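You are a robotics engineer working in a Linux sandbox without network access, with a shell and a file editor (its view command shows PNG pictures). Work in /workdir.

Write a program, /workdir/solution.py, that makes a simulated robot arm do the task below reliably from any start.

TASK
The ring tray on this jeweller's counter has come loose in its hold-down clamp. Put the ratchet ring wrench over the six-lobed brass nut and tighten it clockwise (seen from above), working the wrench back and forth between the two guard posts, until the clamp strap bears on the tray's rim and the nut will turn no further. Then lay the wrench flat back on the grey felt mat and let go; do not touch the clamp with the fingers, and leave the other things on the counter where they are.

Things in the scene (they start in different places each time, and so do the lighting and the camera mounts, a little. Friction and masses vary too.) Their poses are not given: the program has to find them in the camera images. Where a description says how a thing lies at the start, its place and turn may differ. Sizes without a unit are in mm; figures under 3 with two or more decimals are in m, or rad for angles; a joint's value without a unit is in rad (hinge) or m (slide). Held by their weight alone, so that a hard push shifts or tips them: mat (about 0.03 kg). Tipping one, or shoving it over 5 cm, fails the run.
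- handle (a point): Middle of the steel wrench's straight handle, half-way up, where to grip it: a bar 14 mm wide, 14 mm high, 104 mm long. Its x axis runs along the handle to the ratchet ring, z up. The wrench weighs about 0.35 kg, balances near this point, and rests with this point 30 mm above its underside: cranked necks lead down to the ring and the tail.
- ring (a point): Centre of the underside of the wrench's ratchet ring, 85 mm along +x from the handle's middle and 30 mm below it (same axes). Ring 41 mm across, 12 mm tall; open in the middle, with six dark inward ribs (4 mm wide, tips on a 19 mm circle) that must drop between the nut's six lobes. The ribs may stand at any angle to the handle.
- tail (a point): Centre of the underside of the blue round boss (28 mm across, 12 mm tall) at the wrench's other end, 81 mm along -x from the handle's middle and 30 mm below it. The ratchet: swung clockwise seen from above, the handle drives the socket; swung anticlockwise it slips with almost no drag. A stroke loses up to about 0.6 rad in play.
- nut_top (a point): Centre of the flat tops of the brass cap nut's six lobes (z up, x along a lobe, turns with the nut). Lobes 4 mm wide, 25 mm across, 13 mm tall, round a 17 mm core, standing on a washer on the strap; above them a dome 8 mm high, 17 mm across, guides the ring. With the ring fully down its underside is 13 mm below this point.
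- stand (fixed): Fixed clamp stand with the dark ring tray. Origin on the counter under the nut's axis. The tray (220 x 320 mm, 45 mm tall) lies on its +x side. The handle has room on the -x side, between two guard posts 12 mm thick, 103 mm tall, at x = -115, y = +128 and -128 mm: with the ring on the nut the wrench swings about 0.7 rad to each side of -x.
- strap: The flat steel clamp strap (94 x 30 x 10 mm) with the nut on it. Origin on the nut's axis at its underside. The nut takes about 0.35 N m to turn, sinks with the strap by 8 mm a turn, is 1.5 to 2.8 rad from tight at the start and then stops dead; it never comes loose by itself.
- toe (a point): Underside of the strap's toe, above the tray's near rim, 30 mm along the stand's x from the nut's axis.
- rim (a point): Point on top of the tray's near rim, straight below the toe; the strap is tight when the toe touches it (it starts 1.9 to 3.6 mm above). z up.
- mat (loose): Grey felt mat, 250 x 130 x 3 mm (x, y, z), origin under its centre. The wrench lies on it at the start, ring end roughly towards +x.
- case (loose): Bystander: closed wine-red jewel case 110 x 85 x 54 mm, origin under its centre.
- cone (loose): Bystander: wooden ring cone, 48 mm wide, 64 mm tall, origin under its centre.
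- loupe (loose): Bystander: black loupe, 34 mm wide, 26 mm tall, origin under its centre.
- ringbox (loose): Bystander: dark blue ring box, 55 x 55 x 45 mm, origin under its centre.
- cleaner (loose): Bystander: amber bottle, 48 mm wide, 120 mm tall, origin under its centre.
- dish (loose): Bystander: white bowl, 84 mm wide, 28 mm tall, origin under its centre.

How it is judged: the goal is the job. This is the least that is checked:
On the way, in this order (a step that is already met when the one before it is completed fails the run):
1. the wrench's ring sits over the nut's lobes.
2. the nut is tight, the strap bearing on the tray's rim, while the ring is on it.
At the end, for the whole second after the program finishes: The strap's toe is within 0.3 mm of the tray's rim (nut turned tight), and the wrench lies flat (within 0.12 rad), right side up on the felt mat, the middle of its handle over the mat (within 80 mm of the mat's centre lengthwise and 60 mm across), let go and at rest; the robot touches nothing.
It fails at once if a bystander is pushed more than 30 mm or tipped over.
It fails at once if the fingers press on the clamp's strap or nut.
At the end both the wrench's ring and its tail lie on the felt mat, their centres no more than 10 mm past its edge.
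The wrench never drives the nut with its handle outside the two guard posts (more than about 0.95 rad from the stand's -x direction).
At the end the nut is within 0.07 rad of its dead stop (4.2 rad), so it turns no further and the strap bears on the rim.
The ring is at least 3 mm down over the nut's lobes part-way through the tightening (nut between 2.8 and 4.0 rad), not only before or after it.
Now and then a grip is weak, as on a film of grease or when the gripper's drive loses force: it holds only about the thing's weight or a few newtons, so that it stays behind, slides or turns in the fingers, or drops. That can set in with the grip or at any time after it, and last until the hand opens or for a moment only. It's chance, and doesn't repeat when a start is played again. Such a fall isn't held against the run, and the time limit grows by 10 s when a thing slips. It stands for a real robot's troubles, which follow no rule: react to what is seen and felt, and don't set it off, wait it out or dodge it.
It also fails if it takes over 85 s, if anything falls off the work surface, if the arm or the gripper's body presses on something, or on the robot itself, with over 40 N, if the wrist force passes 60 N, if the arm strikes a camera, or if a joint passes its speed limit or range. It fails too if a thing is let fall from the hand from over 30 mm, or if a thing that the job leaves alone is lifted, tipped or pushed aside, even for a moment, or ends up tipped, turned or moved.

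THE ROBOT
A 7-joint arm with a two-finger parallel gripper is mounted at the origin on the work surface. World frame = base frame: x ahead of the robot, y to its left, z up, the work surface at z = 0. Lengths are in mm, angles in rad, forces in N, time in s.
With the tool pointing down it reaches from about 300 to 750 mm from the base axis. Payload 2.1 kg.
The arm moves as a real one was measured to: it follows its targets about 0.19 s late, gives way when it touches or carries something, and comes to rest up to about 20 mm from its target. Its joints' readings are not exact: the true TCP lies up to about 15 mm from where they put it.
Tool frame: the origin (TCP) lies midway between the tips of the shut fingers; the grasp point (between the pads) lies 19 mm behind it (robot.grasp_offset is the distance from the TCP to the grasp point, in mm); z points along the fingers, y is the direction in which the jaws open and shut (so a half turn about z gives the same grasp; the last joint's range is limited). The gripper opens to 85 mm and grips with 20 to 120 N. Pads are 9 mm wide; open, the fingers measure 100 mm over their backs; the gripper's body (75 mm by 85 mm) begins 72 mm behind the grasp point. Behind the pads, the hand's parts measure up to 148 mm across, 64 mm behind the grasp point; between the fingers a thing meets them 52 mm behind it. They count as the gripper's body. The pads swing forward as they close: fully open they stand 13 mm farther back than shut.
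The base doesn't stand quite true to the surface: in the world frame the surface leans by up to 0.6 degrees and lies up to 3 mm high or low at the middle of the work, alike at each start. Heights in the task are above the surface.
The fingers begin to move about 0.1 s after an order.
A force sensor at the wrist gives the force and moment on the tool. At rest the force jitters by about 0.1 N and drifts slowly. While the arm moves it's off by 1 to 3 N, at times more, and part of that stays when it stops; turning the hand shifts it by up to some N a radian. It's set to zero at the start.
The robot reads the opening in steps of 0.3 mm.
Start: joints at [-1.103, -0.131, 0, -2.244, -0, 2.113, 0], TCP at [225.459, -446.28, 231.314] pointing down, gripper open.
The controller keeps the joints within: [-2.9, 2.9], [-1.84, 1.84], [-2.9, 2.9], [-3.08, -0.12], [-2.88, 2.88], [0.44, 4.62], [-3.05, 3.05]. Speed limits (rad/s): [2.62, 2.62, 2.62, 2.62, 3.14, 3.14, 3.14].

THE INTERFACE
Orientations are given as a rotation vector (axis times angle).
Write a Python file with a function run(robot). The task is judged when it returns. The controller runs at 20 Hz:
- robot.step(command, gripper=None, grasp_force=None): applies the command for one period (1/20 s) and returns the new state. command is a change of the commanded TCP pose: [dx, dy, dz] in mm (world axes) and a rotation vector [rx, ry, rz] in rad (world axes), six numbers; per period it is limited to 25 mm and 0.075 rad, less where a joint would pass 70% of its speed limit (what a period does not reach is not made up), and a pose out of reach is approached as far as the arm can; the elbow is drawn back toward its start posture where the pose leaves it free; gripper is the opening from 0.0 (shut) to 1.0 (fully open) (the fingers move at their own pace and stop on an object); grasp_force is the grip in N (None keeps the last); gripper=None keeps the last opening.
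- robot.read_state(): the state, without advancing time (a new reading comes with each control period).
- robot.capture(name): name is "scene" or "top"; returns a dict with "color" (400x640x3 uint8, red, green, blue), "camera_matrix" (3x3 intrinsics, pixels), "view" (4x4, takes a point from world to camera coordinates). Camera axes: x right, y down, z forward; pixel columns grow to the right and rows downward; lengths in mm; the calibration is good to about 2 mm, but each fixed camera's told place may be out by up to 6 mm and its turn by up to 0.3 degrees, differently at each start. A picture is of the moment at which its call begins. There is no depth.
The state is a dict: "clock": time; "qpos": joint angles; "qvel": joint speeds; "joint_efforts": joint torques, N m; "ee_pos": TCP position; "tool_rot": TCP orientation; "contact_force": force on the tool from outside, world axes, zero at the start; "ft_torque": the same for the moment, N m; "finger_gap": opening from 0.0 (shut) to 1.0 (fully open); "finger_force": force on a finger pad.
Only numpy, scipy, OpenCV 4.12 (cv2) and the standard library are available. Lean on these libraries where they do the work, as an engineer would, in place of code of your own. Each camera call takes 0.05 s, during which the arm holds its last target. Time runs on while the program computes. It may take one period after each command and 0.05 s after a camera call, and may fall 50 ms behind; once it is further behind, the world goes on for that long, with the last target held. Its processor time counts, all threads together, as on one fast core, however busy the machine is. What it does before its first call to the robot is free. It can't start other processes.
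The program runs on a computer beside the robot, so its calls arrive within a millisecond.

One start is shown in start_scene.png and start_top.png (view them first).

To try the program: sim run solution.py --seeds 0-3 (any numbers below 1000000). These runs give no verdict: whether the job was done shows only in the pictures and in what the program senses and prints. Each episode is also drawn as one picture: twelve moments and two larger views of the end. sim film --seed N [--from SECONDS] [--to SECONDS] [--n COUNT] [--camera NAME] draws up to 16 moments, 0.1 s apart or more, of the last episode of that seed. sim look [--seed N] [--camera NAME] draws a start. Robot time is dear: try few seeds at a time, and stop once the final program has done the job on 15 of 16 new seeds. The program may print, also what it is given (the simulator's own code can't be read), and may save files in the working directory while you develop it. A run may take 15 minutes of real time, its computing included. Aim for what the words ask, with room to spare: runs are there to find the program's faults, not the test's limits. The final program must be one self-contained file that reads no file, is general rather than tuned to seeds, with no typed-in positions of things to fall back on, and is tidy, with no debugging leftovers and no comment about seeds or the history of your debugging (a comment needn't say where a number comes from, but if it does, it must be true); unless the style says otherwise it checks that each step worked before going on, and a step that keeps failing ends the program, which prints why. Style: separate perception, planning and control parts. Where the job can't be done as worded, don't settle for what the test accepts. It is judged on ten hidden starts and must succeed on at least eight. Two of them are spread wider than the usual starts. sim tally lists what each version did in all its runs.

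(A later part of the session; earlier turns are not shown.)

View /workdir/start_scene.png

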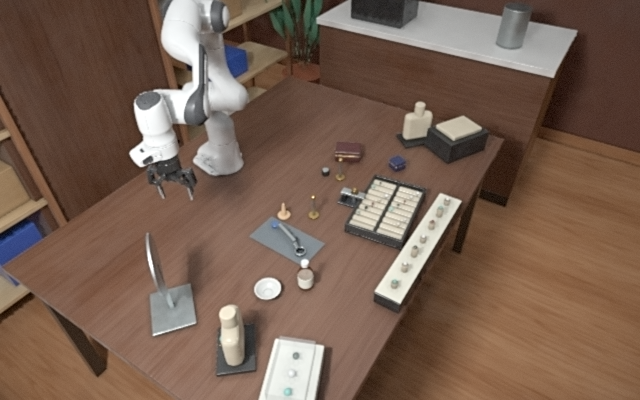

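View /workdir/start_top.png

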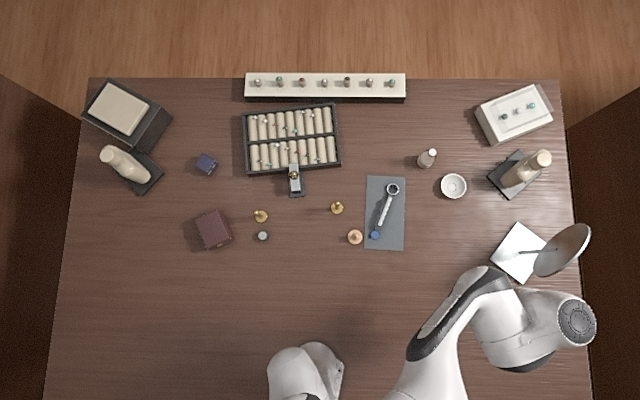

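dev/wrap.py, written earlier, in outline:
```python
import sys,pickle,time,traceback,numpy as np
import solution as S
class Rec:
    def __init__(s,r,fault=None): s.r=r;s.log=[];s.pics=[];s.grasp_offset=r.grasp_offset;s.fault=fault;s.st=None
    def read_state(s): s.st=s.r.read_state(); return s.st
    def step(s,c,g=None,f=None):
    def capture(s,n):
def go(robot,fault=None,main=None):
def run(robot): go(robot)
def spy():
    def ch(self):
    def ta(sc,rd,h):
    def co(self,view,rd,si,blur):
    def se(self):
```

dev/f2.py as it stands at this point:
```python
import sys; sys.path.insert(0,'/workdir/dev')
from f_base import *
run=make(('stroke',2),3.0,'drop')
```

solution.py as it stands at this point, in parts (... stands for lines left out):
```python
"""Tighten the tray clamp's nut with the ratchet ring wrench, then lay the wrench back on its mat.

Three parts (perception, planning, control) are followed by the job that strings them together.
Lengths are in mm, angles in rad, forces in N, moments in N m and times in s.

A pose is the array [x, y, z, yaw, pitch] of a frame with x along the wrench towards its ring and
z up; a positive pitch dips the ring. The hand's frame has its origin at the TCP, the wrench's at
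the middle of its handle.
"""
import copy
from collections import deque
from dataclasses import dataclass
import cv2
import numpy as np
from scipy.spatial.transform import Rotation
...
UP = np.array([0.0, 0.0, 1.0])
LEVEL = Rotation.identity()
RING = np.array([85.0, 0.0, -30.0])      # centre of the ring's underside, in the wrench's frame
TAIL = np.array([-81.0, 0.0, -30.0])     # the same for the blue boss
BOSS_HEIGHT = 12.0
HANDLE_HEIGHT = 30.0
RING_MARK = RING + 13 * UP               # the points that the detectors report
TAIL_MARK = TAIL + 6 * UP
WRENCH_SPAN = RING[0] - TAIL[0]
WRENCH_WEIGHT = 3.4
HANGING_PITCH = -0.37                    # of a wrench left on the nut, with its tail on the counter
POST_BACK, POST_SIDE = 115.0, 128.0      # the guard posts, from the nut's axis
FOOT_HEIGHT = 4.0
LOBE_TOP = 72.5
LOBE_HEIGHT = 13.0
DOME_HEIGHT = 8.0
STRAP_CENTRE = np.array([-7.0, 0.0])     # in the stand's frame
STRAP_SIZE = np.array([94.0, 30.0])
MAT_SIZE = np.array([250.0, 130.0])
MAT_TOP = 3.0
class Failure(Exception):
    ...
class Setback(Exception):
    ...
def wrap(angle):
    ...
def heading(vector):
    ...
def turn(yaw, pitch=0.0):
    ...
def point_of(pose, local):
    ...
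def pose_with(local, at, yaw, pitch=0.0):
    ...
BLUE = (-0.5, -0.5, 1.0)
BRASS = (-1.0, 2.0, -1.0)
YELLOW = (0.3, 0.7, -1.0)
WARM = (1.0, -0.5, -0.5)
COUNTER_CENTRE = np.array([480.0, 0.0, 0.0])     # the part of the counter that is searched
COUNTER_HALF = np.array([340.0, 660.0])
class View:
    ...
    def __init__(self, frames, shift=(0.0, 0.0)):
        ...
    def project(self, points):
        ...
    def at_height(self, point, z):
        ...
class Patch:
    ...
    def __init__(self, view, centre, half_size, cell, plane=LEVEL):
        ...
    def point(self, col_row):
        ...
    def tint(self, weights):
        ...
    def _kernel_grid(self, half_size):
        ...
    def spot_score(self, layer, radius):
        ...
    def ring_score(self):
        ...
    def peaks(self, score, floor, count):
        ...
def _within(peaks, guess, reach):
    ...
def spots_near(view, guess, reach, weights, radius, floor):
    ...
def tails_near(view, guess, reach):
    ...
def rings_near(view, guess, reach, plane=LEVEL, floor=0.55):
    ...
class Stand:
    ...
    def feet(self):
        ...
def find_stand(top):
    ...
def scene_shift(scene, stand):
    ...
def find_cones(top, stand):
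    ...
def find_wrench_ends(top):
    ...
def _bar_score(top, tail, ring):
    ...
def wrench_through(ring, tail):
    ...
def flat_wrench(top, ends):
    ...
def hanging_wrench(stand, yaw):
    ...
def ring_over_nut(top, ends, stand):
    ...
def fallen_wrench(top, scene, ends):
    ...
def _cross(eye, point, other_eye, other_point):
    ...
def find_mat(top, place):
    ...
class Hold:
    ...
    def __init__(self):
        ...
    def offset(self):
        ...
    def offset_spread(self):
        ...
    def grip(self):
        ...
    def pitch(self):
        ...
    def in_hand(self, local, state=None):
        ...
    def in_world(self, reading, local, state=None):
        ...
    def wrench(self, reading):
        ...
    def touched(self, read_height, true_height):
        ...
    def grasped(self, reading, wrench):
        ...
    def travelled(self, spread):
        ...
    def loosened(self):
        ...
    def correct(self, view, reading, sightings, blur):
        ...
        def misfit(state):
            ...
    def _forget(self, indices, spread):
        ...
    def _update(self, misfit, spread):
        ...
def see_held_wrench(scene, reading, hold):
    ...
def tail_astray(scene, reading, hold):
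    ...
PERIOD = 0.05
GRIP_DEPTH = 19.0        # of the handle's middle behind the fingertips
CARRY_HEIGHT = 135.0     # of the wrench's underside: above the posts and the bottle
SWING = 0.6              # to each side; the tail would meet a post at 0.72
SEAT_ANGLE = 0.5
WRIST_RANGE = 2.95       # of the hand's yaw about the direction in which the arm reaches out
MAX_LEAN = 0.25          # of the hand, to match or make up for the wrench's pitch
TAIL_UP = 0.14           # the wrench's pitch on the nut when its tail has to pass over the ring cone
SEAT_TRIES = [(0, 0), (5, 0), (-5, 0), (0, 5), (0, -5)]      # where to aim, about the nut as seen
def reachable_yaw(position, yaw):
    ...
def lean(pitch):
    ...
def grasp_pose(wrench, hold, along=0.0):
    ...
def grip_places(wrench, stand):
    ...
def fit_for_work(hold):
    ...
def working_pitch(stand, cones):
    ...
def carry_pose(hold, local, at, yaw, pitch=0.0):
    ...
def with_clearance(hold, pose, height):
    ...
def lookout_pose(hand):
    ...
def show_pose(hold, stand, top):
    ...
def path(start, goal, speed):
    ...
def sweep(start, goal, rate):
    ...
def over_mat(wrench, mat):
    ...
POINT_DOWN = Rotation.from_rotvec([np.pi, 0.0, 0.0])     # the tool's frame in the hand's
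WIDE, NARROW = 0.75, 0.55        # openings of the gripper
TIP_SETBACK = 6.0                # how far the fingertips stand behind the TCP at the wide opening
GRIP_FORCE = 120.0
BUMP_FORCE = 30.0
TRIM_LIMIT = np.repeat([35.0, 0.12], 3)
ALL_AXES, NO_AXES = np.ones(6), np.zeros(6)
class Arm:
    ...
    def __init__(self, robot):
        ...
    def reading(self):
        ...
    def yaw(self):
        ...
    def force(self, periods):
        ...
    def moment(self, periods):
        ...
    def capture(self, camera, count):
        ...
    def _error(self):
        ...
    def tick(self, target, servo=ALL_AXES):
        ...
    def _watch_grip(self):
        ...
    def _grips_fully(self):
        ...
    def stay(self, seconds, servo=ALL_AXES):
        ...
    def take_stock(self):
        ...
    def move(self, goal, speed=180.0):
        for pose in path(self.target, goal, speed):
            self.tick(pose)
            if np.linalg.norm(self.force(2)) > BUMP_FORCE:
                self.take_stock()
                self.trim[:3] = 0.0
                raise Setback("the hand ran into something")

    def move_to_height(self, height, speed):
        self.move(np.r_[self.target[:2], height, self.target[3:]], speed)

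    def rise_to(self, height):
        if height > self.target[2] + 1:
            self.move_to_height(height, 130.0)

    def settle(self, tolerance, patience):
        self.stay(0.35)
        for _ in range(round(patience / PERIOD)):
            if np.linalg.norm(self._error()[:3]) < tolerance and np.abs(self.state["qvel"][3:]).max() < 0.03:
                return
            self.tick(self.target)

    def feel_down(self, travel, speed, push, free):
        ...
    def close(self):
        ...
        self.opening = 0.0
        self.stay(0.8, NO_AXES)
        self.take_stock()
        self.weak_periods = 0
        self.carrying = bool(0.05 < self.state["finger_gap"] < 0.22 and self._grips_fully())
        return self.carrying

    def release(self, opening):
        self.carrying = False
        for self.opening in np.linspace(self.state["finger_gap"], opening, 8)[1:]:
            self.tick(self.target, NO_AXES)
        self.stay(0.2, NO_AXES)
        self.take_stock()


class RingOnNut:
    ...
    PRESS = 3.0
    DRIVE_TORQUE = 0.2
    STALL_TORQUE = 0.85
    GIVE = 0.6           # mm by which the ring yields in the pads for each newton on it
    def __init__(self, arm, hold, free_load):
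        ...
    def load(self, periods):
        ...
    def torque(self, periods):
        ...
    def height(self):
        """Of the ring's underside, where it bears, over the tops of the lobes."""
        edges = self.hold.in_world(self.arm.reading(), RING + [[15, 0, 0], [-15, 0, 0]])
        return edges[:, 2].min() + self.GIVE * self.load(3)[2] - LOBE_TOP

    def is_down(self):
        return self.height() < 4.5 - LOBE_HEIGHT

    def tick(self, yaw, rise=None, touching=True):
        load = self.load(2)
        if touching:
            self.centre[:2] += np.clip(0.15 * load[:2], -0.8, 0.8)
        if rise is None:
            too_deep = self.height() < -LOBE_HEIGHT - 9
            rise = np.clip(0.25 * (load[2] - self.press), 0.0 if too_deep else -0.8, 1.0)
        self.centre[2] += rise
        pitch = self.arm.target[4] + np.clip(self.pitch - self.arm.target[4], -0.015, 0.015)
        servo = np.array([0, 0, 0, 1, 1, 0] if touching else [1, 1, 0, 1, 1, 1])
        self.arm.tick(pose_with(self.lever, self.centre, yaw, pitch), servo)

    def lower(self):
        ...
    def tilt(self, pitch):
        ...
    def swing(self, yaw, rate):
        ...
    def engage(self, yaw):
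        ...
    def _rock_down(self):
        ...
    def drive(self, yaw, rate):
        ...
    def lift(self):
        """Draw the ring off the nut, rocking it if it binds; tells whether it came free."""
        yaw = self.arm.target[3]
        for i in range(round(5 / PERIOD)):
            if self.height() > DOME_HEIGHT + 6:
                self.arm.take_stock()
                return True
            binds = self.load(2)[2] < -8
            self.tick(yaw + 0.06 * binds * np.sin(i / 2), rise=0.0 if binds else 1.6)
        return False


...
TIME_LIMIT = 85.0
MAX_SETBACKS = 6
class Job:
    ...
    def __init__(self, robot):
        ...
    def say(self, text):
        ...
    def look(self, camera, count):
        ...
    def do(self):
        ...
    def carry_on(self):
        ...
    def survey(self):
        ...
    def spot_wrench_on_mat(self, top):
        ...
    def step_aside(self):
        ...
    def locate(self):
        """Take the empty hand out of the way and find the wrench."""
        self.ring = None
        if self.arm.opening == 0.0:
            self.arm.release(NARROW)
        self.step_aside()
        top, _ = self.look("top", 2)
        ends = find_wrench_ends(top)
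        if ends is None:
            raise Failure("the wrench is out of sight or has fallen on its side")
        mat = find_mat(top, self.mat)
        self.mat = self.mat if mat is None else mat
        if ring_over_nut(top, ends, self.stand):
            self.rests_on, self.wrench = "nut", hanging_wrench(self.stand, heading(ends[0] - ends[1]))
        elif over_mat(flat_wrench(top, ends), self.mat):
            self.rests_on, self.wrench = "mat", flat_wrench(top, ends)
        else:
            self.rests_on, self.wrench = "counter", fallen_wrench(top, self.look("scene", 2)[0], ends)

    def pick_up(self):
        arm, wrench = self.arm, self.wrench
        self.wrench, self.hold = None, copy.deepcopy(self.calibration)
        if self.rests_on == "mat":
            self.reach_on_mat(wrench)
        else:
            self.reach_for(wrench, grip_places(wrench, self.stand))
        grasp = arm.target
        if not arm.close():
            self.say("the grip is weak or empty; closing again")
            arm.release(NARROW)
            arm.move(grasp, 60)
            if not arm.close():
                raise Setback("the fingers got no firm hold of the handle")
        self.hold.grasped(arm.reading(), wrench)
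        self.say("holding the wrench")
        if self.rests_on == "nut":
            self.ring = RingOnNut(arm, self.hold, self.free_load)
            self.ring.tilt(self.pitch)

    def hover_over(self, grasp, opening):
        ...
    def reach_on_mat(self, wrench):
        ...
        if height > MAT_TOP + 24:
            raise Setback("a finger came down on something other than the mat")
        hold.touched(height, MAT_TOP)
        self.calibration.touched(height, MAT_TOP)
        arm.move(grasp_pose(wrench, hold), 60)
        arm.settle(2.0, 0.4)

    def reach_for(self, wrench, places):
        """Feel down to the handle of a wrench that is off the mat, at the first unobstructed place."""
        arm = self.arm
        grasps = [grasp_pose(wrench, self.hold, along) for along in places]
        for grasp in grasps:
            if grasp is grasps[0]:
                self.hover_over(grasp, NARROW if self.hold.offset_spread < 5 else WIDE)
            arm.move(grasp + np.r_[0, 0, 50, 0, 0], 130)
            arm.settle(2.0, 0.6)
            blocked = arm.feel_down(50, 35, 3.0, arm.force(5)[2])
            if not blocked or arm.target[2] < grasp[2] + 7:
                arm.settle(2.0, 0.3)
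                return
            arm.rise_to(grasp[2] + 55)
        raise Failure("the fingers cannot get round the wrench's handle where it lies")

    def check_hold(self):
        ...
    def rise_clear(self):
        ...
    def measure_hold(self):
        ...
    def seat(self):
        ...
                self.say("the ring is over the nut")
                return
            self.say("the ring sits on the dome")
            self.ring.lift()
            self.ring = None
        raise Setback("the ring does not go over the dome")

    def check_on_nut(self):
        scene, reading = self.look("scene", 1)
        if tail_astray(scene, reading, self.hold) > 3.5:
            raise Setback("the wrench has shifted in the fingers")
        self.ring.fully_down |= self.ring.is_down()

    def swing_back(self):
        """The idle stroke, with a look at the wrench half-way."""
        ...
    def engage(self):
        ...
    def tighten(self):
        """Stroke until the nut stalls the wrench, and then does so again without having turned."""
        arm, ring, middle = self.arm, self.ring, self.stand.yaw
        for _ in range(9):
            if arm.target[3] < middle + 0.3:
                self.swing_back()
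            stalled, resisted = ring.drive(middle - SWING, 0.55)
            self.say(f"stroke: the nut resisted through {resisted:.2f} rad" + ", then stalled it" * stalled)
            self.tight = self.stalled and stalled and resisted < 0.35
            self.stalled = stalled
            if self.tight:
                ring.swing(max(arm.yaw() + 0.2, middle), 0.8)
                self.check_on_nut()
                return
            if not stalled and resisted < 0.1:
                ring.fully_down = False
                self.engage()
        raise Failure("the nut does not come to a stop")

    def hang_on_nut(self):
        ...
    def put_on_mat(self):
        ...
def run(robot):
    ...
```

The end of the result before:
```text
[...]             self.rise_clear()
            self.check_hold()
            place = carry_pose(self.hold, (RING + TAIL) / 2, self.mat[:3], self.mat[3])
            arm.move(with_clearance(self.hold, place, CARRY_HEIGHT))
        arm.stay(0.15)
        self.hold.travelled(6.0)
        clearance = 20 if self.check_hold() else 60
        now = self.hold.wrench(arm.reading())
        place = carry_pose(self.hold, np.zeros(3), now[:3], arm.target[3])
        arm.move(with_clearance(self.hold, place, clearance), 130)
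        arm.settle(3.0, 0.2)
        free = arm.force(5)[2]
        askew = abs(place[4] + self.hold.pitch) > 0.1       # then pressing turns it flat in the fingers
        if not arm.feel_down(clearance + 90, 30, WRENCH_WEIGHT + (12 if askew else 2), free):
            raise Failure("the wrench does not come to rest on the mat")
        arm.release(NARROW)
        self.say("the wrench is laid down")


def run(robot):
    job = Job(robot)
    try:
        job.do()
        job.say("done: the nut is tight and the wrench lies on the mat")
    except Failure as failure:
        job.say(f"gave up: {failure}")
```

```bash
cd /workdir; python3 - <<'E'
s=open('solution.py').read()
def rep(a,b,new):
    global s
    i=s.index(a); j=s.index(b,i) if b else len(s); s=s[:i]+new+s[j:]
def sub(a,b):
    global s
    assert s.count(a)==1,(a,s.count(a)); s=s.replace(a,b)
rep('    def move_to_height','    def settle','''    def rise_to(self, height):
        if height > self.target[2] + 1:
            self.move(np.r_[self.target[:2], height, self.target[3:]], 130.0)

''')
sub('''    def settle(self, tolerance, patience):
''','''    def settle(self, tolerance, patience):
        """Wait for the hand to come to rest at its target, but not for long."""
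''')
sub('''    def release(self, opening):
        self.carrying = False
        for self.opening in np.linspace(self.state["finger_gap"], opening, 8)[1:]:
''','''    def release(self):
        """Open gently, and no wider than is needed to get clear of the handle."""
        self.carrying = False
        for opening in np.linspace(self.state["finger_gap"], NARROW, 8)[1:]:
            self.opening = opening
''')
s=s.replace('release(NARROW)','release()')
sub('''            binds = self.load(2)[2] < -8
''','''            self.fully_down &= self.is_down()
            binds = self.load(2)[2] < -8
''')
sub('''    def tick(self, yaw, rise=None, touching=True):
''','''    def tick(self, yaw, rise=None, touching=True):
        """One period at a yaw, yielding to side loads and, unless told how to rise, pressing down."""
''')
sub("ring.swing(max(arm.yaw() + 0.2, middle), 0.8)","ring.swing(np.clip(arm.yaw() + 0.2, middle, middle + SWING), 0.8)")
sub('''        grasps = [grasp_pose(wrench, self.hold, along) for along in places]
        for grasp in grasps:
            if grasp is grasps[0]:
                self.hover_over(grasp, NARROW if self.hold.offset_spread < 5 else WIDE)
''','''        self.hover_over(grasp_pose(wrench, self.hold), NARROW if self.hold.offset_spread < 5 else WIDE)
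        for along in grip_places(wrench, self.stand):
            grasp = grasp_pose(wrench, self.hold, along)
''')
sub("def reach_for(self, wrench, places):","def reach_off_mat(self, wrench):")
sub("self.reach_for(wrench, grip_places(wrench, self.stand))","self.reach_off_mat(wrench)")
sub('''    def check_on_nut(self):
''','''    def check_on_nut(self):
        """Make sure by its tail that the wrench has not slipped, so that the ring's depth is known."""
''')
sub('''    def pick_up(self):
''','''    def pick_up(self):
        """Grip the wrench where it rests; one that hangs on the nut is set to work there."""
''')
sub("Three parts (perception, planning, control) are followed","Three parts (perception, planning, control) are followed")
open('solution.py','w').write(s)
E
cat > dev/f9.py <<'E'
import sys; sys.path.insert(0,'/workdir/dev')
from wrap import *
o=S.grasp_pose; n=[0]
def gp(w,h,along=0.):
    n[0]+=1; p=o(w,h,along)
    if n[0]<=2: p=S.pose_with(19*S.UP,w[:3]-h.offset,p[3],-0.48)
    return p
S.grasp_pose=gp
def run(robot): go(robot)
E
sim run dev/f9.py --seeds 26 | grep -v astray; awk 'length>116' solution.py; python3 -m pyflakes solution.py 2>&1 | head; sed -n '1,/^# -* planning/p' solution.py
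```

```text
seed 26: ran (72.21 s, 0.41 s of it while the program computed)
  peaks (forces smoothed over 0.04 s; joint_speed as a share of its limit): {'wrist_N': 16.65, 'joint_speed': 0.5}
  printed:
      8.7 s  holding the wrench
            hold 2 [  3.652   4.463 -13.166  -0.001   3.765  15.951   0.486]
     12.1 s  setback: the wrench sits badly in the fingers
            hold 2 [  3.558   3.993 -13.069   0.      3.822  15.982   0.486]
            hold 2 [  0.411  -0.162 -16.606   0.001   4.63   15.926   0.485]
     18.2 s  the wrench is laid down
            located [542.622 270.467  32.97   -0.104  -0.   ] mat mat [546.201 277.466  -0.131]
     28.5 s  holding the wrench
            hold 2 [ 0.253  5.182 -8.693  0.002 -0.116 19.485  0.011]
            top innov [-2.476  5.115  0.202]
            hold 2 [-9.138  5.825 -9.471  0.002  8.596 19.91   0.002]
     38.2 s  the ring is over the nut
            landed [ 0.864 -1.121 -3.239]
     43.6 s  the ribs are down between the lobes
     46.2 s  stroke: the nut resisted through 0.70 rad
     50.4 s  stroke: the nut resisted through 0.73 rad
     54.6 s  stroke: the nut resisted through 0.75 rad
     57.5 s  stroke: the nut resisted through 0.18 rad, then stalled it
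     59.8 s  stroke: the nut resisted through 0.13 rad, then stalled it
            hold 2 [-8.96   5.889 -9.925  0.002  8.567 19.919  0.006]
            hold 2 [-12.342   2.804 -11.574   0.002   9.054  19.909   0.006]
     67.5 s  the wrench is laid down
            located [540.992 273.055  33.     -0.129   0.   ] mat mat [546.201 277.466  -0.171]
     70.7 s  done: the nut is tight and the wrench lies on the mat
    data/run_222317361.pkl
seed 26 drawn, picture: /workdir/pics/film_108_26.png
1 run
"""Tighten the tray clamp's nut with the ratchet ring wrench, then lay the wrench back on its mat.

Three parts (perception, planning, control) are followed by the job that strings them together.
Lengths are in mm, angles in rad, forces in N, moments in N m and times in s.

A pose is the array [x, y, z, yaw, pitch] of a frame with x along the wrench towards its ring and
z up; a positive pitch dips the ring. The hand's frame has its origin at the TCP, the wrench's at
the middle of its handle.
"""
import copy
from collections import deque
from dataclasses import dataclass

import cv2
import numpy as np
from scipy.spatial.transform import Rotation

cv2.setNumThreads(1)

UP = np.array([0.0, 0.0, 1.0])
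LEVEL = Rotation.identity()

RING = np.array([85.0, 0.0, -30.0])      # centre of the ring's underside, in the wrench's frame
TAIL = np.array([-81.0, 0.0, -30.0])     # the same for the blue boss
BOSS_HEIGHT = 12.0
HANDLE_HEIGHT = 30.0
RING_MARK = RING + 13 * UP               # the points that the detectors report
TAIL_MARK = TAIL + 6 * UP
WRENCH_SPAN = RING[0] - TAIL[0]
WRENCH_WEIGHT = 3.4
HANGING_PITCH = -0.37                    # of a wrench left on the nut, with its tail on the counter

POST_BACK, POST_SIDE = 115.0, 128.0      # the guard posts, from the nut's axis
FOOT_HEIGHT = 4.0
LOBE_TOP = 72.5
LOBE_HEIGHT = 13.0
DOME_HEIGHT = 8.0
STRAP_CENTRE = np.array([-7.0, 0.0])     # in the stand's frame
STRAP_SIZE = np.array([94.0, 30.0])

MAT_SIZE = np.array([250.0, 130.0])
MAT_TOP = 3.0


class Failure(Exception):
    """The job cannot go on."""


class Setback(Exception):
    """A step went wrong in a way that taking hold of the wrench afresh may put right."""


def wrap(angle):
    return (angle + np.pi) % (2 * np.pi) - np.pi


def heading(vector):
    return np.arctan2(vector[1], vector[0])


def turn(yaw, pitch=0.0):
    return Rotation.from_euler("ZY", [yaw, pitch])


def point_of(pose, local):
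    """Where a point given in a pose's frame lies."""
    return pose[:3] + turn(*pose[3:]).apply(local)


def pose_with(local, at, yaw, pitch=0.0):
    """The pose that puts its point `local` at the place `at`."""
    return np.r_[at - turn(yaw, pitch).apply(local), yaw, pitch]


# ---------------------------------------------------------------------------------- perception

BLUE = (-0.5, -0.5, 1.0)
BRASS = (-1.0, 2.0, -1.0)
YELLOW = (0.3, 0.7, -1.0)
WARM = (1.0, -0.5, -0.5)
COUNTER_CENTRE = np.array([480.0, 0.0, 0.0])     # the part of the counter that is searched
COUNTER_HALF = np.array([340.0, 660.0])


class View:
    """A calibrated picture, averaged over its frames."""

    def __init__(self, frames, shift=(0.0, 0.0)):
        self.image = np.mean([f["color"] for f in frames], axis=0, dtype=np.float32)
        intrinsics = np.array(frames[0]["camera_matrix"], float)
        intrinsics[:2, 2] += shift
        self.matrix = intrinsics @ frames[0]["view"][:3]
        self.eye = np.linalg.inv(frames[0]["view"])[:3, 3]

    def project(self, points):
        h = np.asarray(points) @ self.matrix[:, :3].T + self.matrix[:, 3]
        return h[..., :2] / h[..., 2:]

    def at_height(self, point, z):
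        """Where the line of sight through a point passes height z."""
        ray = point - self.eye
        return self.eye + ray * (z - self.eye[2]) / ray[2]


class Patch:
    """A view resampled on a plane, so that things lying in that plane show at their true size."""

    def __init__(self, view, centre, half_size, cell, plane=LEVEL):
        self.cell = cell
        self.axes = plane.as_matrix()[:, :2]
        self.sight = plane.inv().apply(centre - view.eye)
        half = np.round(np.broadcast_to(half_size, 2) / cell).astype(int)
        self.corner = centre - self.axes @ half * cell
        to_world = np.vstack([np.column_stack([self.axes * cell, self.corner]), [0, 0, 1]])
        self.rgb = cv2.warpPerspective(view.image, view.matrix @ to_world, tuple(2 * half + 1),
                                       flags=cv2.INTER_CUBIC | cv2.WARP_INVERSE_MAP,
                                       borderMode=cv2.BORDER_REPLICATE).clip(0, 255)
        self.grey = self.rgb.mean(axis=2)

    def point(self, col_row):
        return self.corner + np.asarray(col_row) @ self.axes.T * self.cell

    def tint(self, weights):
        """A colour difference relative to the brightness."""
        return self.rgb @ np.float32(weights) / (self.grey + 25)

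    def _kernel_grid(self, half_size):
        n = round(half_size / self.cell)
        y, x = np.mgrid[-n:n + 1, -n:n + 1] * self.cell
        return x, y

    def spot_score(self, layer, radius):
        """By how much a layer's mean over a disc exceeds that over its surroundings."""
        r = np.hypot(*self._kernel_grid(radius + 9))
        inner, outer = r < radius, (r > radius + 1) & (r < radius + 9)
        return cv2.filter2D(layer, -1, inner / inner.sum() - outer / outer.sum())

    def ring_score(self):
        """Partial correlation with a dark socket in a lighter rim.

        Even shading across the ring and whatever shows through its hole are discounted.
        """
        x, y = self._kernel_grid(22)
        r = np.hypot(x, y)
        slant = -self.sight[:2] / abs(self.sight[2]) * BOSS_HEIGHT
        hole = (r < 10.5) & (np.hypot(x - slant[0], y - slant[1]) < 10.5)
        hole, rim = (cv2.GaussianBlur(np.float64(m), (0, 0), 2 / self.cell) for m in (hole, r >= 14))
        inside = r < 20
        layers = [np.ones_like(r), x, y] + [hole] * bool(hole.any()) + [rim]
        basis, scales = np.linalg.qr(np.column_stack([layer[inside] for layer in layers]))
        kernels = np.zeros((len(layers),) + r.shape)
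        kernels[:, inside] = (basis * np.sign(np.diag(scales))).T
        grey = self.grey - self.grey.mean()
        *discounted, match = (cv2.filter2D(grey, -1, k) for k in kernels)
        variance = cv2.filter2D(grey ** 2, -1, np.float64(inside)) - np.sum(np.square(discounted), 0)
        return match / np.sqrt(np.maximum(variance, 0) + 16 * inside.sum()).astype(np.float32)

    def peaks(self, score, floor, count):
        """The highest local maxima as (score, point), refined to a fraction of a cell."""
        size = 2 * round(8 / self.cell) + 1
        is_peak = (score >= cv2.dilate(score, np.ones((size, size), np.uint8))) & (score > floor)
        rows, cols = np.nonzero(is_peak[1:-1, 1:-1])
        found = []
        for i in np.argsort(-score[rows + 1, cols + 1])[:count]:
            near = score[rows[i]:rows[i] + 3, cols[i]:cols[i] + 3]
            shift = [(a - c) / (2 * (a - 2 * b + c) - 1e-9) for a, b, c in (near[1], near[:, 1])]
            found.append((float(near[1, 1]), self.point(np.add([cols[i] + 1, rows[i] + 1], shift))))
        return found


def _within(peaks, guess, reach):
    return [(score, point) for score, point in peaks if np.linalg.norm(point - guess) < reach]


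def spots_near(view, guess, reach, weights, radius, floor):
    """Tinted discs within reach of a guess, as (score, point) and best first."""
    patch = Patch(view, guess, reach + radius + 10, 1.0 if reach < 50 else 2.0)
    return _within(patch.peaks(patch.spot_score(patch.tint(weights), radius), floor, 6), guess, reach)


def tails_near(view, guess, reach):
    return spots_near(view, guess, reach, BLUE, 14, 0.04)


def rings_near(view, guess, reach, plane=LEVEL, floor=0.55):
    patch = Patch(view, guess, reach + 24, 1.0 if reach < 50 else 2.0, plane)
    return _within(patch.peaks(patch.ring_score(), floor, 6), guess, reach)


@dataclass
class Stand:
    nut: np.ndarray      # on the nut's axis, level with the tops of its lobes
    yaw: float

    def feet(self):
        return [np.r_[self.nut[:2], FOOT_HEIGHT] + turn(self.yaw).apply([-POST_BACK, side, 0])
                for side in (POST_SIDE, -POST_SIDE)]


def find_stand(top):
    """Two brass feet the right distance apart, with the brass nut where it belongs; or None."""
    counter = Patch(top, COUNTER_CENTRE + FOOT_HEIGHT * UP, COUNTER_HALF, 2.0)
    feet = counter.peaks(counter.spot_score(counter.tint(BRASS), 21), 0.04, 10)
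    stands = []
    for score_left, left in feet:
        for score_right, right in feet:
            yaw = wrap(heading(left - right) - np.pi / 2)
            if abs(np.linalg.norm(left - right) - 2 * POST_SIDE) > 12 or abs(yaw) > np.pi / 2:
                continue
            guess = (left + right) / 2 + turn(yaw).apply([POST_BACK, 0, 0])
            guess[2] = LOBE_TOP - LOBE_HEIGHT / 2
            for score, nut in spots_near(top, guess, 12, YELLOW, 13, 0.03)[:1]:
                stands.append((score * min(score_left, score_right), Stand(np.r_[nut[:2], LOBE_TOP], yaw)))
    return max(stands, key=lambda s: s[0], default=(0, None))[1]


def scene_shift(scene, stand):
    """The shift in pixels that makes the scene camera agree with the top one about the stand."""
    seen = [(score, scene.project(point) - scene.project(foot)) for foot in stand.feet()
            for score, point in spots_near(scene, foot, 35, BRASS, 21, 0.02)[:1]]
    if not seen:
        raise Failure("the scene camera sees neither guard post")
    best = max(seen, key=lambda s: s[0])[1]
    return np.mean([shift for _, shift in seen if np.linalg.norm(shift - best) < 1.5], axis=0)


def find_cones(top, stand):
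    """Whatever looks like the ring cone's pale wooden foot on the handle's side of the stand."""
    centre = np.r_[stand.nut[:2], FOOT_HEIGHT] + turn(stand.yaw).apply([-160.0, 0.0, 0.0])
    patch = Patch(top, centre, (110, 180), 2.0, turn(stand.yaw))
    wood = np.log(np.maximum(patch.rgb @ np.float32([1.0, 0.0, -0.5]), 5))
    return [point for _, point in patch.peaks(patch.spot_score(wood, 24), 0.27, 6)
            if min(np.linalg.norm(point - foot) for foot in stand.feet()) > 25]


def find_wrench_ends(top):
    """The ring and the blue boss, a wrench's length apart, placed as if they lay on the mat."""
    counter = Patch(top, COUNTER_CENTRE + (MAT_TOP + BOSS_HEIGHT) * UP, COUNTER_HALF, 2.0)
    rings = counter.peaks(counter.ring_score(), 0.55, 40)
    tails = counter.peaks(counter.spot_score(counter.tint(BLUE), 14), 0.025, 20)
    pairs = [(roundness ** 3 * min(blueness, 0.1) * _bar_score(top, tail, ring), ring, tail)
             for roundness, ring in rings for blueness, tail in tails
             if 0.88 < np.linalg.norm(ring - tail) / WRENCH_SPAN < 1.1]
    score, ring, tail = max(pairs, key=lambda p: p[0], default=(0, None, None))
    if score < 0.004:
        return None
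    ring = (rings_near(top, ring, 6) or [(0, ring)])[0][1]
    return ring, tail


def _bar_score(top, tail, ring):
    """From 0 to 1: how much of the way between two points a grey bar stands out."""
    middle = (tail + ring) / 2 + (HANDLE_HEIGHT - 5) * UP
    patch = Patch(top, middle, (40, 20), 2.0, turn(heading(ring - tail)))
    bar, sides = patch.grey[8:13].mean(axis=0), patch.grey[[2, 3, 17, 18]].mean(axis=0)
    is_grey = np.abs(patch.tint(WARM)[8:13].mean(axis=0)) < 0.15
    return np.mean(is_grey * np.clip(0.3 + 4 * np.abs(bar - sides) / (sides + 25), 0, 1))


def wrench_through(ring, tail):
    """The wrench's pose from its two marks."""
    axis = ring - tail
    pitch = np.arctan2(*(RING_MARK - TAIL_MARK)[[2, 0]]) - np.arctan2(axis[2], np.hypot(*axis[:2]))
    return pose_with(RING_MARK, ring, heading(axis), pitch)


def flat_wrench(top, ends):
    """The pose of a wrench that lies on the mat."""
    base = MAT_TOP + HANDLE_HEIGHT
    return wrench_through(top.at_height(ends[0], base + RING_MARK[2]),
                          top.at_height(ends[1], base + TAIL_MARK[2]))


def hanging_wrench(stand, yaw):
    """The pose of a wrench left on the nut."""
    return pose_with(RING, stand.nut - 7 * UP, yaw, HANGING_PITCH)


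def ring_over_nut(top, ends, stand):
    return np.linalg.norm(top.at_height(ends[0], LOBE_TOP) - stand.nut) < 7


def fallen_wrench(top, scene, ends):
    """The pose of a wrench either end of which may be propped up on something.

    An end that the scene camera does not see raised is taken to be on the counter.
    """
    choices = []
    for end, mark, search in zip(ends, (RING_MARK, TAIL_MARK), (rings_near, tails_near)):
        low = top.at_height(end, HANDLE_HEIGHT + mark[2])
        found = search(scene, top.at_height(end, 55.0), 85)
        crossings = [(score, *_cross(top.eye, end, scene.eye, point)) for score, point in found]
        choices.append([(0.6, low)] + [(score / found[0][0], point if point[2] > low[2] + 10 else low)
                                       for score, point, miss in crossings if miss < 8 and point[2] > -5])
    _, ring, tail = max(((a + b - abs(np.linalg.norm(ring - tail) - WRENCH_SPAN) / 15, ring, tail)
                         for a, ring in choices[0] for b, tail in choices[1]), key=lambda c: c[0])
    return wrench_through(ring, tail)


def _cross(eye, point, other_eye, other_point):
    """The point of one line of sight nearest to another line, and the gap between the two."""
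    rays = np.column_stack([point - eye, other_eye - other_point])
    lengths = np.linalg.lstsq(rays, other_eye - eye, rcond=None)[0]
    return eye + rays[:, 0] * lengths[0], np.linalg.norm(rays @ lengths - (other_eye - eye))


def find_mat(top, place):
    """The mat's pose, or None: the rectangle round a place on it that is greyest against the wood."""
    patch = Patch(top, np.r_[place[:2], MAT_TOP], 240, 3.0)
    warm = cv2.GaussianBlur(patch.tint(WARM), (0, 0), 0.8)
    n = warm.shape[0] // 2
    felt = np.median(warm[n - 12:n + 13, n - 12:n + 13])
    grey = np.float32(warm < (felt + np.median(warm)) / 2)
    y, x = np.mgrid[-54:55, -54:55] * patch.cell
    fits = []
    for yaw in np.arange(-np.pi / 2, np.pi / 2, 0.04):
        beyond = np.maximum(np.abs(x * np.cos(yaw) + y * np.sin(yaw)) - MAT_SIZE[0] / 2,
                            np.abs(y * np.cos(yaw) - x * np.sin(yaw)) - MAT_SIZE[1] / 2)
        kernel = np.select([beyond < 0, beyond < 15], [1, -1], 0) / np.sum(beyond < 0)
        _, score, _, at = cv2.minMaxLoc(cv2.matchTemplate(grey, np.float32(kernel), cv2.TM_CCORR))
        fits.append((score, np.r_[patch.point(np.add(at, 54)), yaw, 0.0]))
    score, mat = max(fits, key=lambda f: f[0])
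    return mat if score > 0.55 else None


class Hold:
    """Kalman estimate of how the wrench sits in the hand, and of the error in the arm's readings.

    The state is: that error as the top camera sees it (x, y, z, yaw), the place of the handle's
    middle between the pads (ahead of the TCP, above it) and the wrench's pitch in the hand.
    """

    def __init__(self):
        self.state = np.zeros(7)
        self.cov = np.diag(np.square([8.0, 8.0, 8.0, 0.012, 0.0, 0.0, 0.0]))

    @property
    def offset(self):
        """What to add to the arm's position readings to get the top camera's coordinates."""
        return self.state[:3]

    @property
    def offset_spread(self):
        return np.sqrt(np.diag(self.cov)[:2].max())

    @property
    def grip(self):
        """The handle's middle ahead of and above the TCP, and the wrench's pitch in the hand."""
        return self.state[4:]

    @property
    def pitch(self):
        return self.state[6]

    def in_hand(self, local, state=None):
        """A point of the wrench in the hand's frame."""
        *_, yaw, ahead, depth, pitch = self.state if state is None else state
        return turn(yaw, pitch).apply(local) + [ahead, 0.0, depth]

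    def in_world(self, reading, local, state=None):
        """A point of the wrench in the world, given the hand's position and rotation as read."""
        state = self.state if state is None else state
        return reading[0] + state[:3] + reading[1].apply(self.in_hand(local, state))

    def wrench(self, reading):
        return wrench_through(self.in_world(reading, RING_MARK), self.in_world(reading, TAIL_MARK))

    def touched(self, read_height, true_height):
        self.state[2] = true_height - read_height
        self._forget([2], [2.0])

    def grasped(self, reading, wrench):
        """Start afresh from a grip on a wrench whose pose was known."""
        position, rotation = reading
        self._forget([4, 5, 6], [20.0, 2.0, 0.03])
        ahead, _, depth = rotation.inv().apply(wrench[:3] - position - self.offset)
        self.state[4:] = ahead, depth, wrench[4] - rotation.as_euler("ZYX")[1]
        along = turn(wrench[3]).apply([1.0, 0.0, 0.0])
        self._update(lambda state: [along @ (self.in_world(reading, np.zeros(3), state) - wrench[:3])], [3.0])
        self.travelled(3.0)

    def travelled(self, spread):
        """Allow for the errors of arm and cameras being different in another place."""
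        self.cov[:3, :3] += np.eye(3) * spread ** 2

    def loosened(self):
        """A copy that allows for the wrench having slid or turned in the fingers."""
        other = copy.deepcopy(self)
        other.cov[4:, 4:] += np.diag(np.square([15.0, 10.0, 0.4]))
        return other

    def correct(self, view, reading, sightings, blur):
        """Take in (wrench point, where it was seen) pairs; returns the worst misfit in pixels."""
        def misfit(state):
            return np.concatenate([view.project(self.in_world(reading, local, state)) - view.project(seen)
                                   for local, seen in sightings])
        self._update(misfit, np.full(2 * len(sightings), blur))
        return np.abs(misfit(self.state)).max()

    def _forget(self, indices, spread):
        self.cov[indices, :] = self.cov[:, indices] = 0.0
        self.cov[indices, indices] = np.square(spread)

    def _update(self, misfit, spread):
        prior = state = self.state
        for _ in range(3):
            value = np.asarray(misfit(state))
            slope = np.column_stack([(misfit(state + step) - value) / 1e-4 for step in np.eye(7) * 1e-4])
            gain = self.cov @ slope.T @ np.linalg.inv(slope @ self.cov @ slope.T + np.diag(np.square(spread)))
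            state = prior - gain @ (value + slope @ (prior - state))
        self.state, self.cov = state, self.cov - gain @ slope @ self.cov


def see_held_wrench(scene, reading, hold):
    """Find the ends of the held wrench, even if it has slipped, as sightings for Hold.correct."""
    tails = tails_near(scene, hold.in_world(reading, TAIL_MARK), 90)
    for _, tail in tails[:2]:
        trial = hold.loosened()
        trial.correct(scene, reading, [(TAIL_MARK, tail)], 0.4)
        plane = turn(*trial.wrench(reading)[3:])
        for _, ring in rings_near(scene, trial.in_world(reading, RING_MARK), 30, plane):
            sightings = [(TAIL_MARK, tail), (RING_MARK, ring)]
            trial = hold.loosened()
            if trial.correct(scene, reading, sightings, 0.4) < 1.5 and abs(trial.grip[0]) < 50:
                return sightings
    return [(TAIL_MARK, tail) for _, tail in tails[:1]]


def tail_astray(scene, reading, hold):
    """How many pixels the tail is from where the hold puts it; 0 if it is hidden."""
    due = hold.in_world(reading, TAIL_MARK)
    return min((np.linalg.norm(scene.project(tail) - scene.project(due))
                for _, tail in tails_near(scene, due, 70)[:2]), default=0.0)


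# ------------------------------------------------------------------------------------ planning
```

```bash
cd /workdir && wc -l solution.py && sim run solution.py --seeds 200-203
```

```text
1114 solution.py
seed 200: ran (47.33 s, 0.33 s of it while the program computed)
  peaks (forces smoothed over 0.04 s; joint_speed as a share of its limit): {'wrist_N': 9.84, 'joint_speed': 0.39}
  printed:
      9.6 s  holding the wrench
     14.5 s  the wrench has shifted in the fingers
     22.2 s  the ring is over the nut
     22.3 s  the ribs are down between the lobes
     24.7 s  stroke: the nut resisted through 0.90 rad
     28.9 s  stroke: the nut resisted through 0.73 rad
     32.5 s  stroke: the nut resisted through 0.43 rad, then stalled it
     35.2 s  stroke: the nut resisted through 0.17 rad, then stalled it
     42.6 s  the wrench is laid down
     45.9 s  done: the nut is tight and the wrench lies on the mat
seed 201: ran (52.92 s, 0.32 s of it while the program computed)
  peaks (forces smoothed over 0.04 s; joint_speed as a share of its limit): {'wrist_N': 10.38, 'joint_speed': 0.41}
  printed:
      9.0 s  holding the wrench
     19.6 s  the ring is over the nut
     21.6 s  the ribs are down between the lobes
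     25.0 s  stroke: the nut resisted through 0.57 rad
     29.2 s  stroke: the nut resisted through 0.73 rad
     33.4 s  stroke: the nut resisted through 0.73 rad
     37.0 s  stroke: the nut resisted through 0.47 rad, then stalled it
     39.8 s  stroke: the nut resisted through 0.13 rad, then stalled it
     48.2 s  the wrench is laid down
     51.5 s  done: the nut is tight and the wrench lies on the mat
seed 202: ran (53.17 s, 0.27 s of it while the program computed)
  peaks (forces smoothed over 0.04 s; joint_speed as a share of its limit): {'wrist_N': 12.73, 'joint_speed': 0.47}
  printed:
      6.6 s  the grip is weak or empty; closing again
      8.4 s  holding the wrench
     18.5 s  the ring is over the nut
     24.1 s  the ribs are down between the lobes
     26.6 s  stroke: the nut resisted through 0.99 rad
     30.8 s  stroke: the nut resisted through 0.73 rad
     35.0 s  stroke: the nut resisted through 0.73 rad
     38.6 s  stroke: the nut resisted through 0.44 rad, then stalled it
     41.3 s  stroke: the nut resisted through 0.18 rad, then stalled it
     48.8 s  the wrench is laid down
     51.7 s  done: the nut is tight and the wrench lies on the mat
seed 203: ran (54.23 s, 0.28 s of it while the program computed)
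  peaks (forces smoothed over 0.04 s; joint_speed as a share of its limit): {'wrist_N': 9.25, 'joint_speed': 0.47}
  printed:
      9.2 s  holding the wrench
     20.2 s  the ring is over the nut
     23.8 s  the ribs are down between the lobes
     27.8 s  stroke: the nut resisted through 0.81 rad
     32.0 s  stroke: the nut resisted through 0.73 rad
     36.2 s  stroke: the nut resisted through 0.72 rad
     39.1 s  stroke: the nut resisted through 0.15 rad, then stalled it
     41.4 s  stroke: the nut resisted through 0.15 rad, then stalled it
     49.5 s  the wrench is laid down
     52.8 s  done: the nut is tight and the wrench lies on the mat
seed 200 drawn, picture: /workdir/pics/film_112_200.png
seed 201 drawn, picture: /workdir/pics/film_112_201.png
seed 202 drawn, picture: /workdir/pics/film_112_202.png
seed 203 drawn, picture: /workdir/pics/film_112_203.png
4 run
```

View /workdir/pics/film_112_200.png

View /workdir/pics/film_112_202.png

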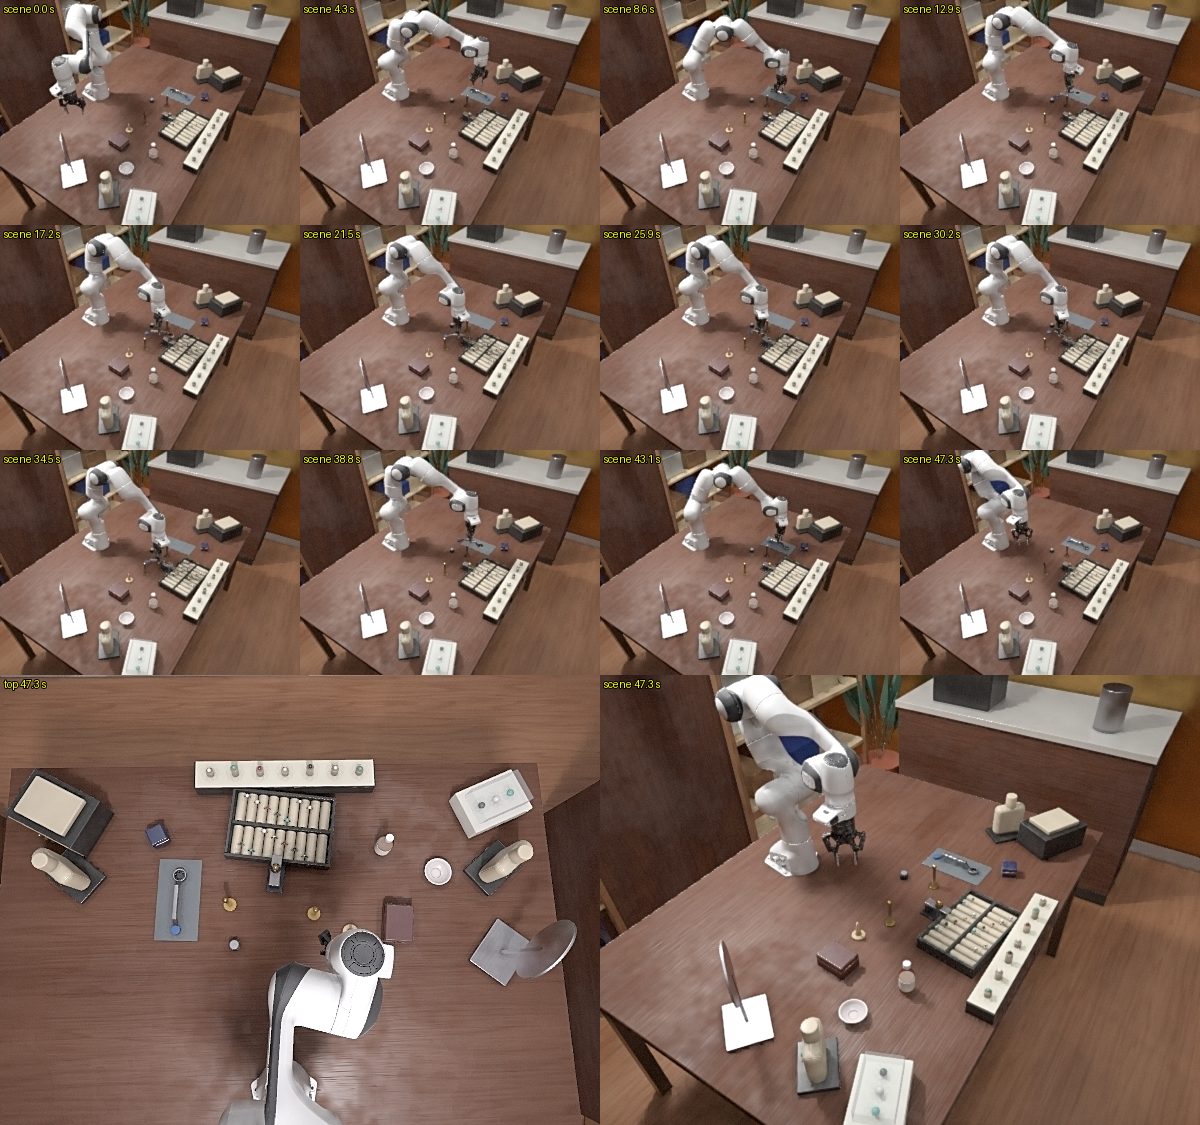

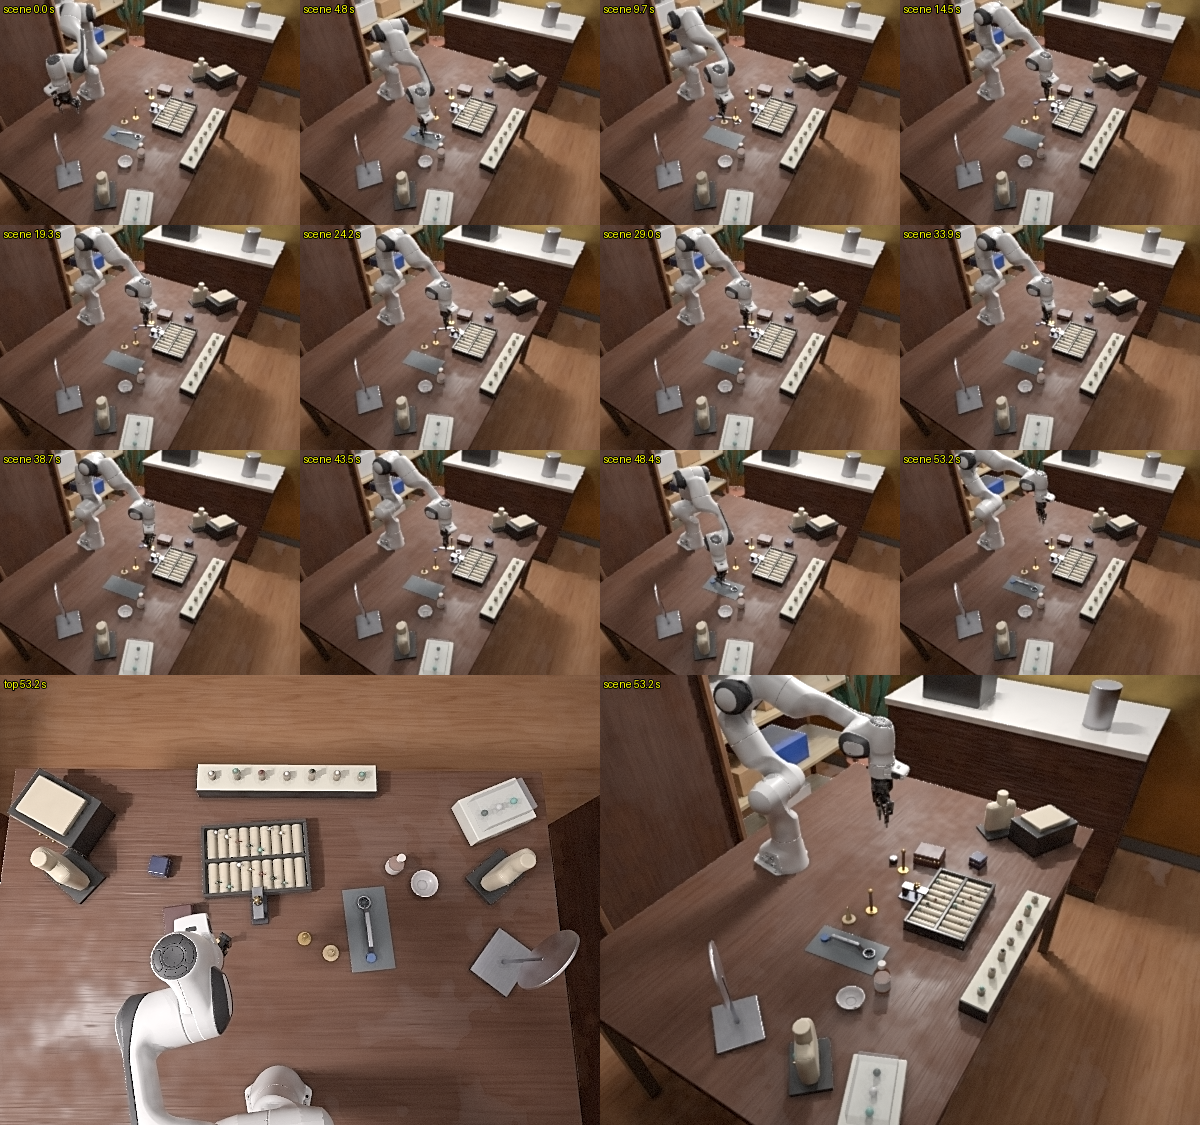

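```bash
cd /workdir && sim run solution.py --seeds 204-207
```

```text
seed 204: ran (53.68 s, 0.23 s of it while the program computed)
  peaks (forces smoothed over 0.04 s; joint_speed as a share of its limit): {'wrist_N': 9.57, 'joint_speed': 0.42}
  printed:
      8.7 s  holding the wrench
     19.2 s  the ring is over the nut
     22.5 s  the ribs are down between the lobes
     26.5 s  stroke: the nut resisted through 0.65 rad
     30.7 s  stroke: the nut resisted through 0.73 rad
     34.9 s  stroke: the nut resisted through 0.73 rad
     38.5 s  stroke: the nut resisted through 0.44 rad, then stalled it
     41.2 s  stroke: the nut resisted through 0.18 rad, then stalled it
     49.0 s  the wrench is laid down
     52.2 s  done: the nut is tight and the wrench lies on the mat
seed 205: ran (44.7 s, 0.25 s of it while the program computed)
  peaks (forces smoothed over 0.04 s; joint_speed as a share of its limit): {'wrist_N': 10.1, 'joint_speed': 0.48}
  printed:
      8.7 s  holding the wrench
     18.9 s  the ring is over the nut
     19.9 s  the ribs are down between the lobes
     22.1 s  stroke: the nut resisted through 0.70 rad
     26.3 s  stroke: the nut resisted through 0.73 rad
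     29.9 s  stroke: the nut resisted through 0.42 rad, then stalled it
     32.6 s  stroke: the nut resisted through 0.18 rad, then stalled it
     40.0 s  the wrench is laid down
     43.2 s  done: the nut is tight and the wrench lies on the mat
seed 206: ran (46.5 s, 0.25 s of it while the program computed)
  peaks (forces smoothed over 0.04 s; joint_speed as a share of its limit): {'wrist_N': 9.61, 'joint_speed': 0.57}
  printed:
      7.7 s  holding the wrench
     21.1 s  the ring is over the nut
     21.1 s  the ribs are down between the lobes
     23.5 s  stroke: the nut resisted through 0.76 rad
     27.7 s  stroke: the nut resisted through 0.73 rad
     31.3 s  stroke: the nut resisted through 0.44 rad, then stalled it
     34.0 s  stroke: the nut resisted through 0.18 rad, then stalled it
     41.7 s  the wrench is laid down
     45.0 s  done: the nut is tight and the wrench lies on the mat
seed 207: ran (51.1 s, 0.25 s of it while the program computed)
  peaks (forces smoothed over 0.04 s; joint_speed as a share of its limit): {'wrist_N': 9.83, 'joint_speed': 0.42}
  printed:
      8.8 s  holding the wrench
     19.6 s  the ring is over the nut
     25.2 s  the ribs are down between the lobes
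     27.7 s  stroke: the nut resisted through 0.96 rad
     31.9 s  stroke: the nut resisted through 0.73 rad
     35.5 s  stroke: the nut resisted through 0.47 rad, then stalled it
     38.2 s  stroke: the nut resisted through 0.18 rad, then stalled it
     46.6 s  the wrench is laid down
     49.6 s  done: the nut is tight and the wrench lies on the mat
seed 204 drawn, picture: /workdir/pics/film_116_204.png
seed 205 drawn, picture: /workdir/pics/film_116_205.png
seed 206 drawn, picture: /workdir/pics/film_116_206.png
seed 207 drawn, picture: /workdir/pics/film_116_207.png
4 run
```

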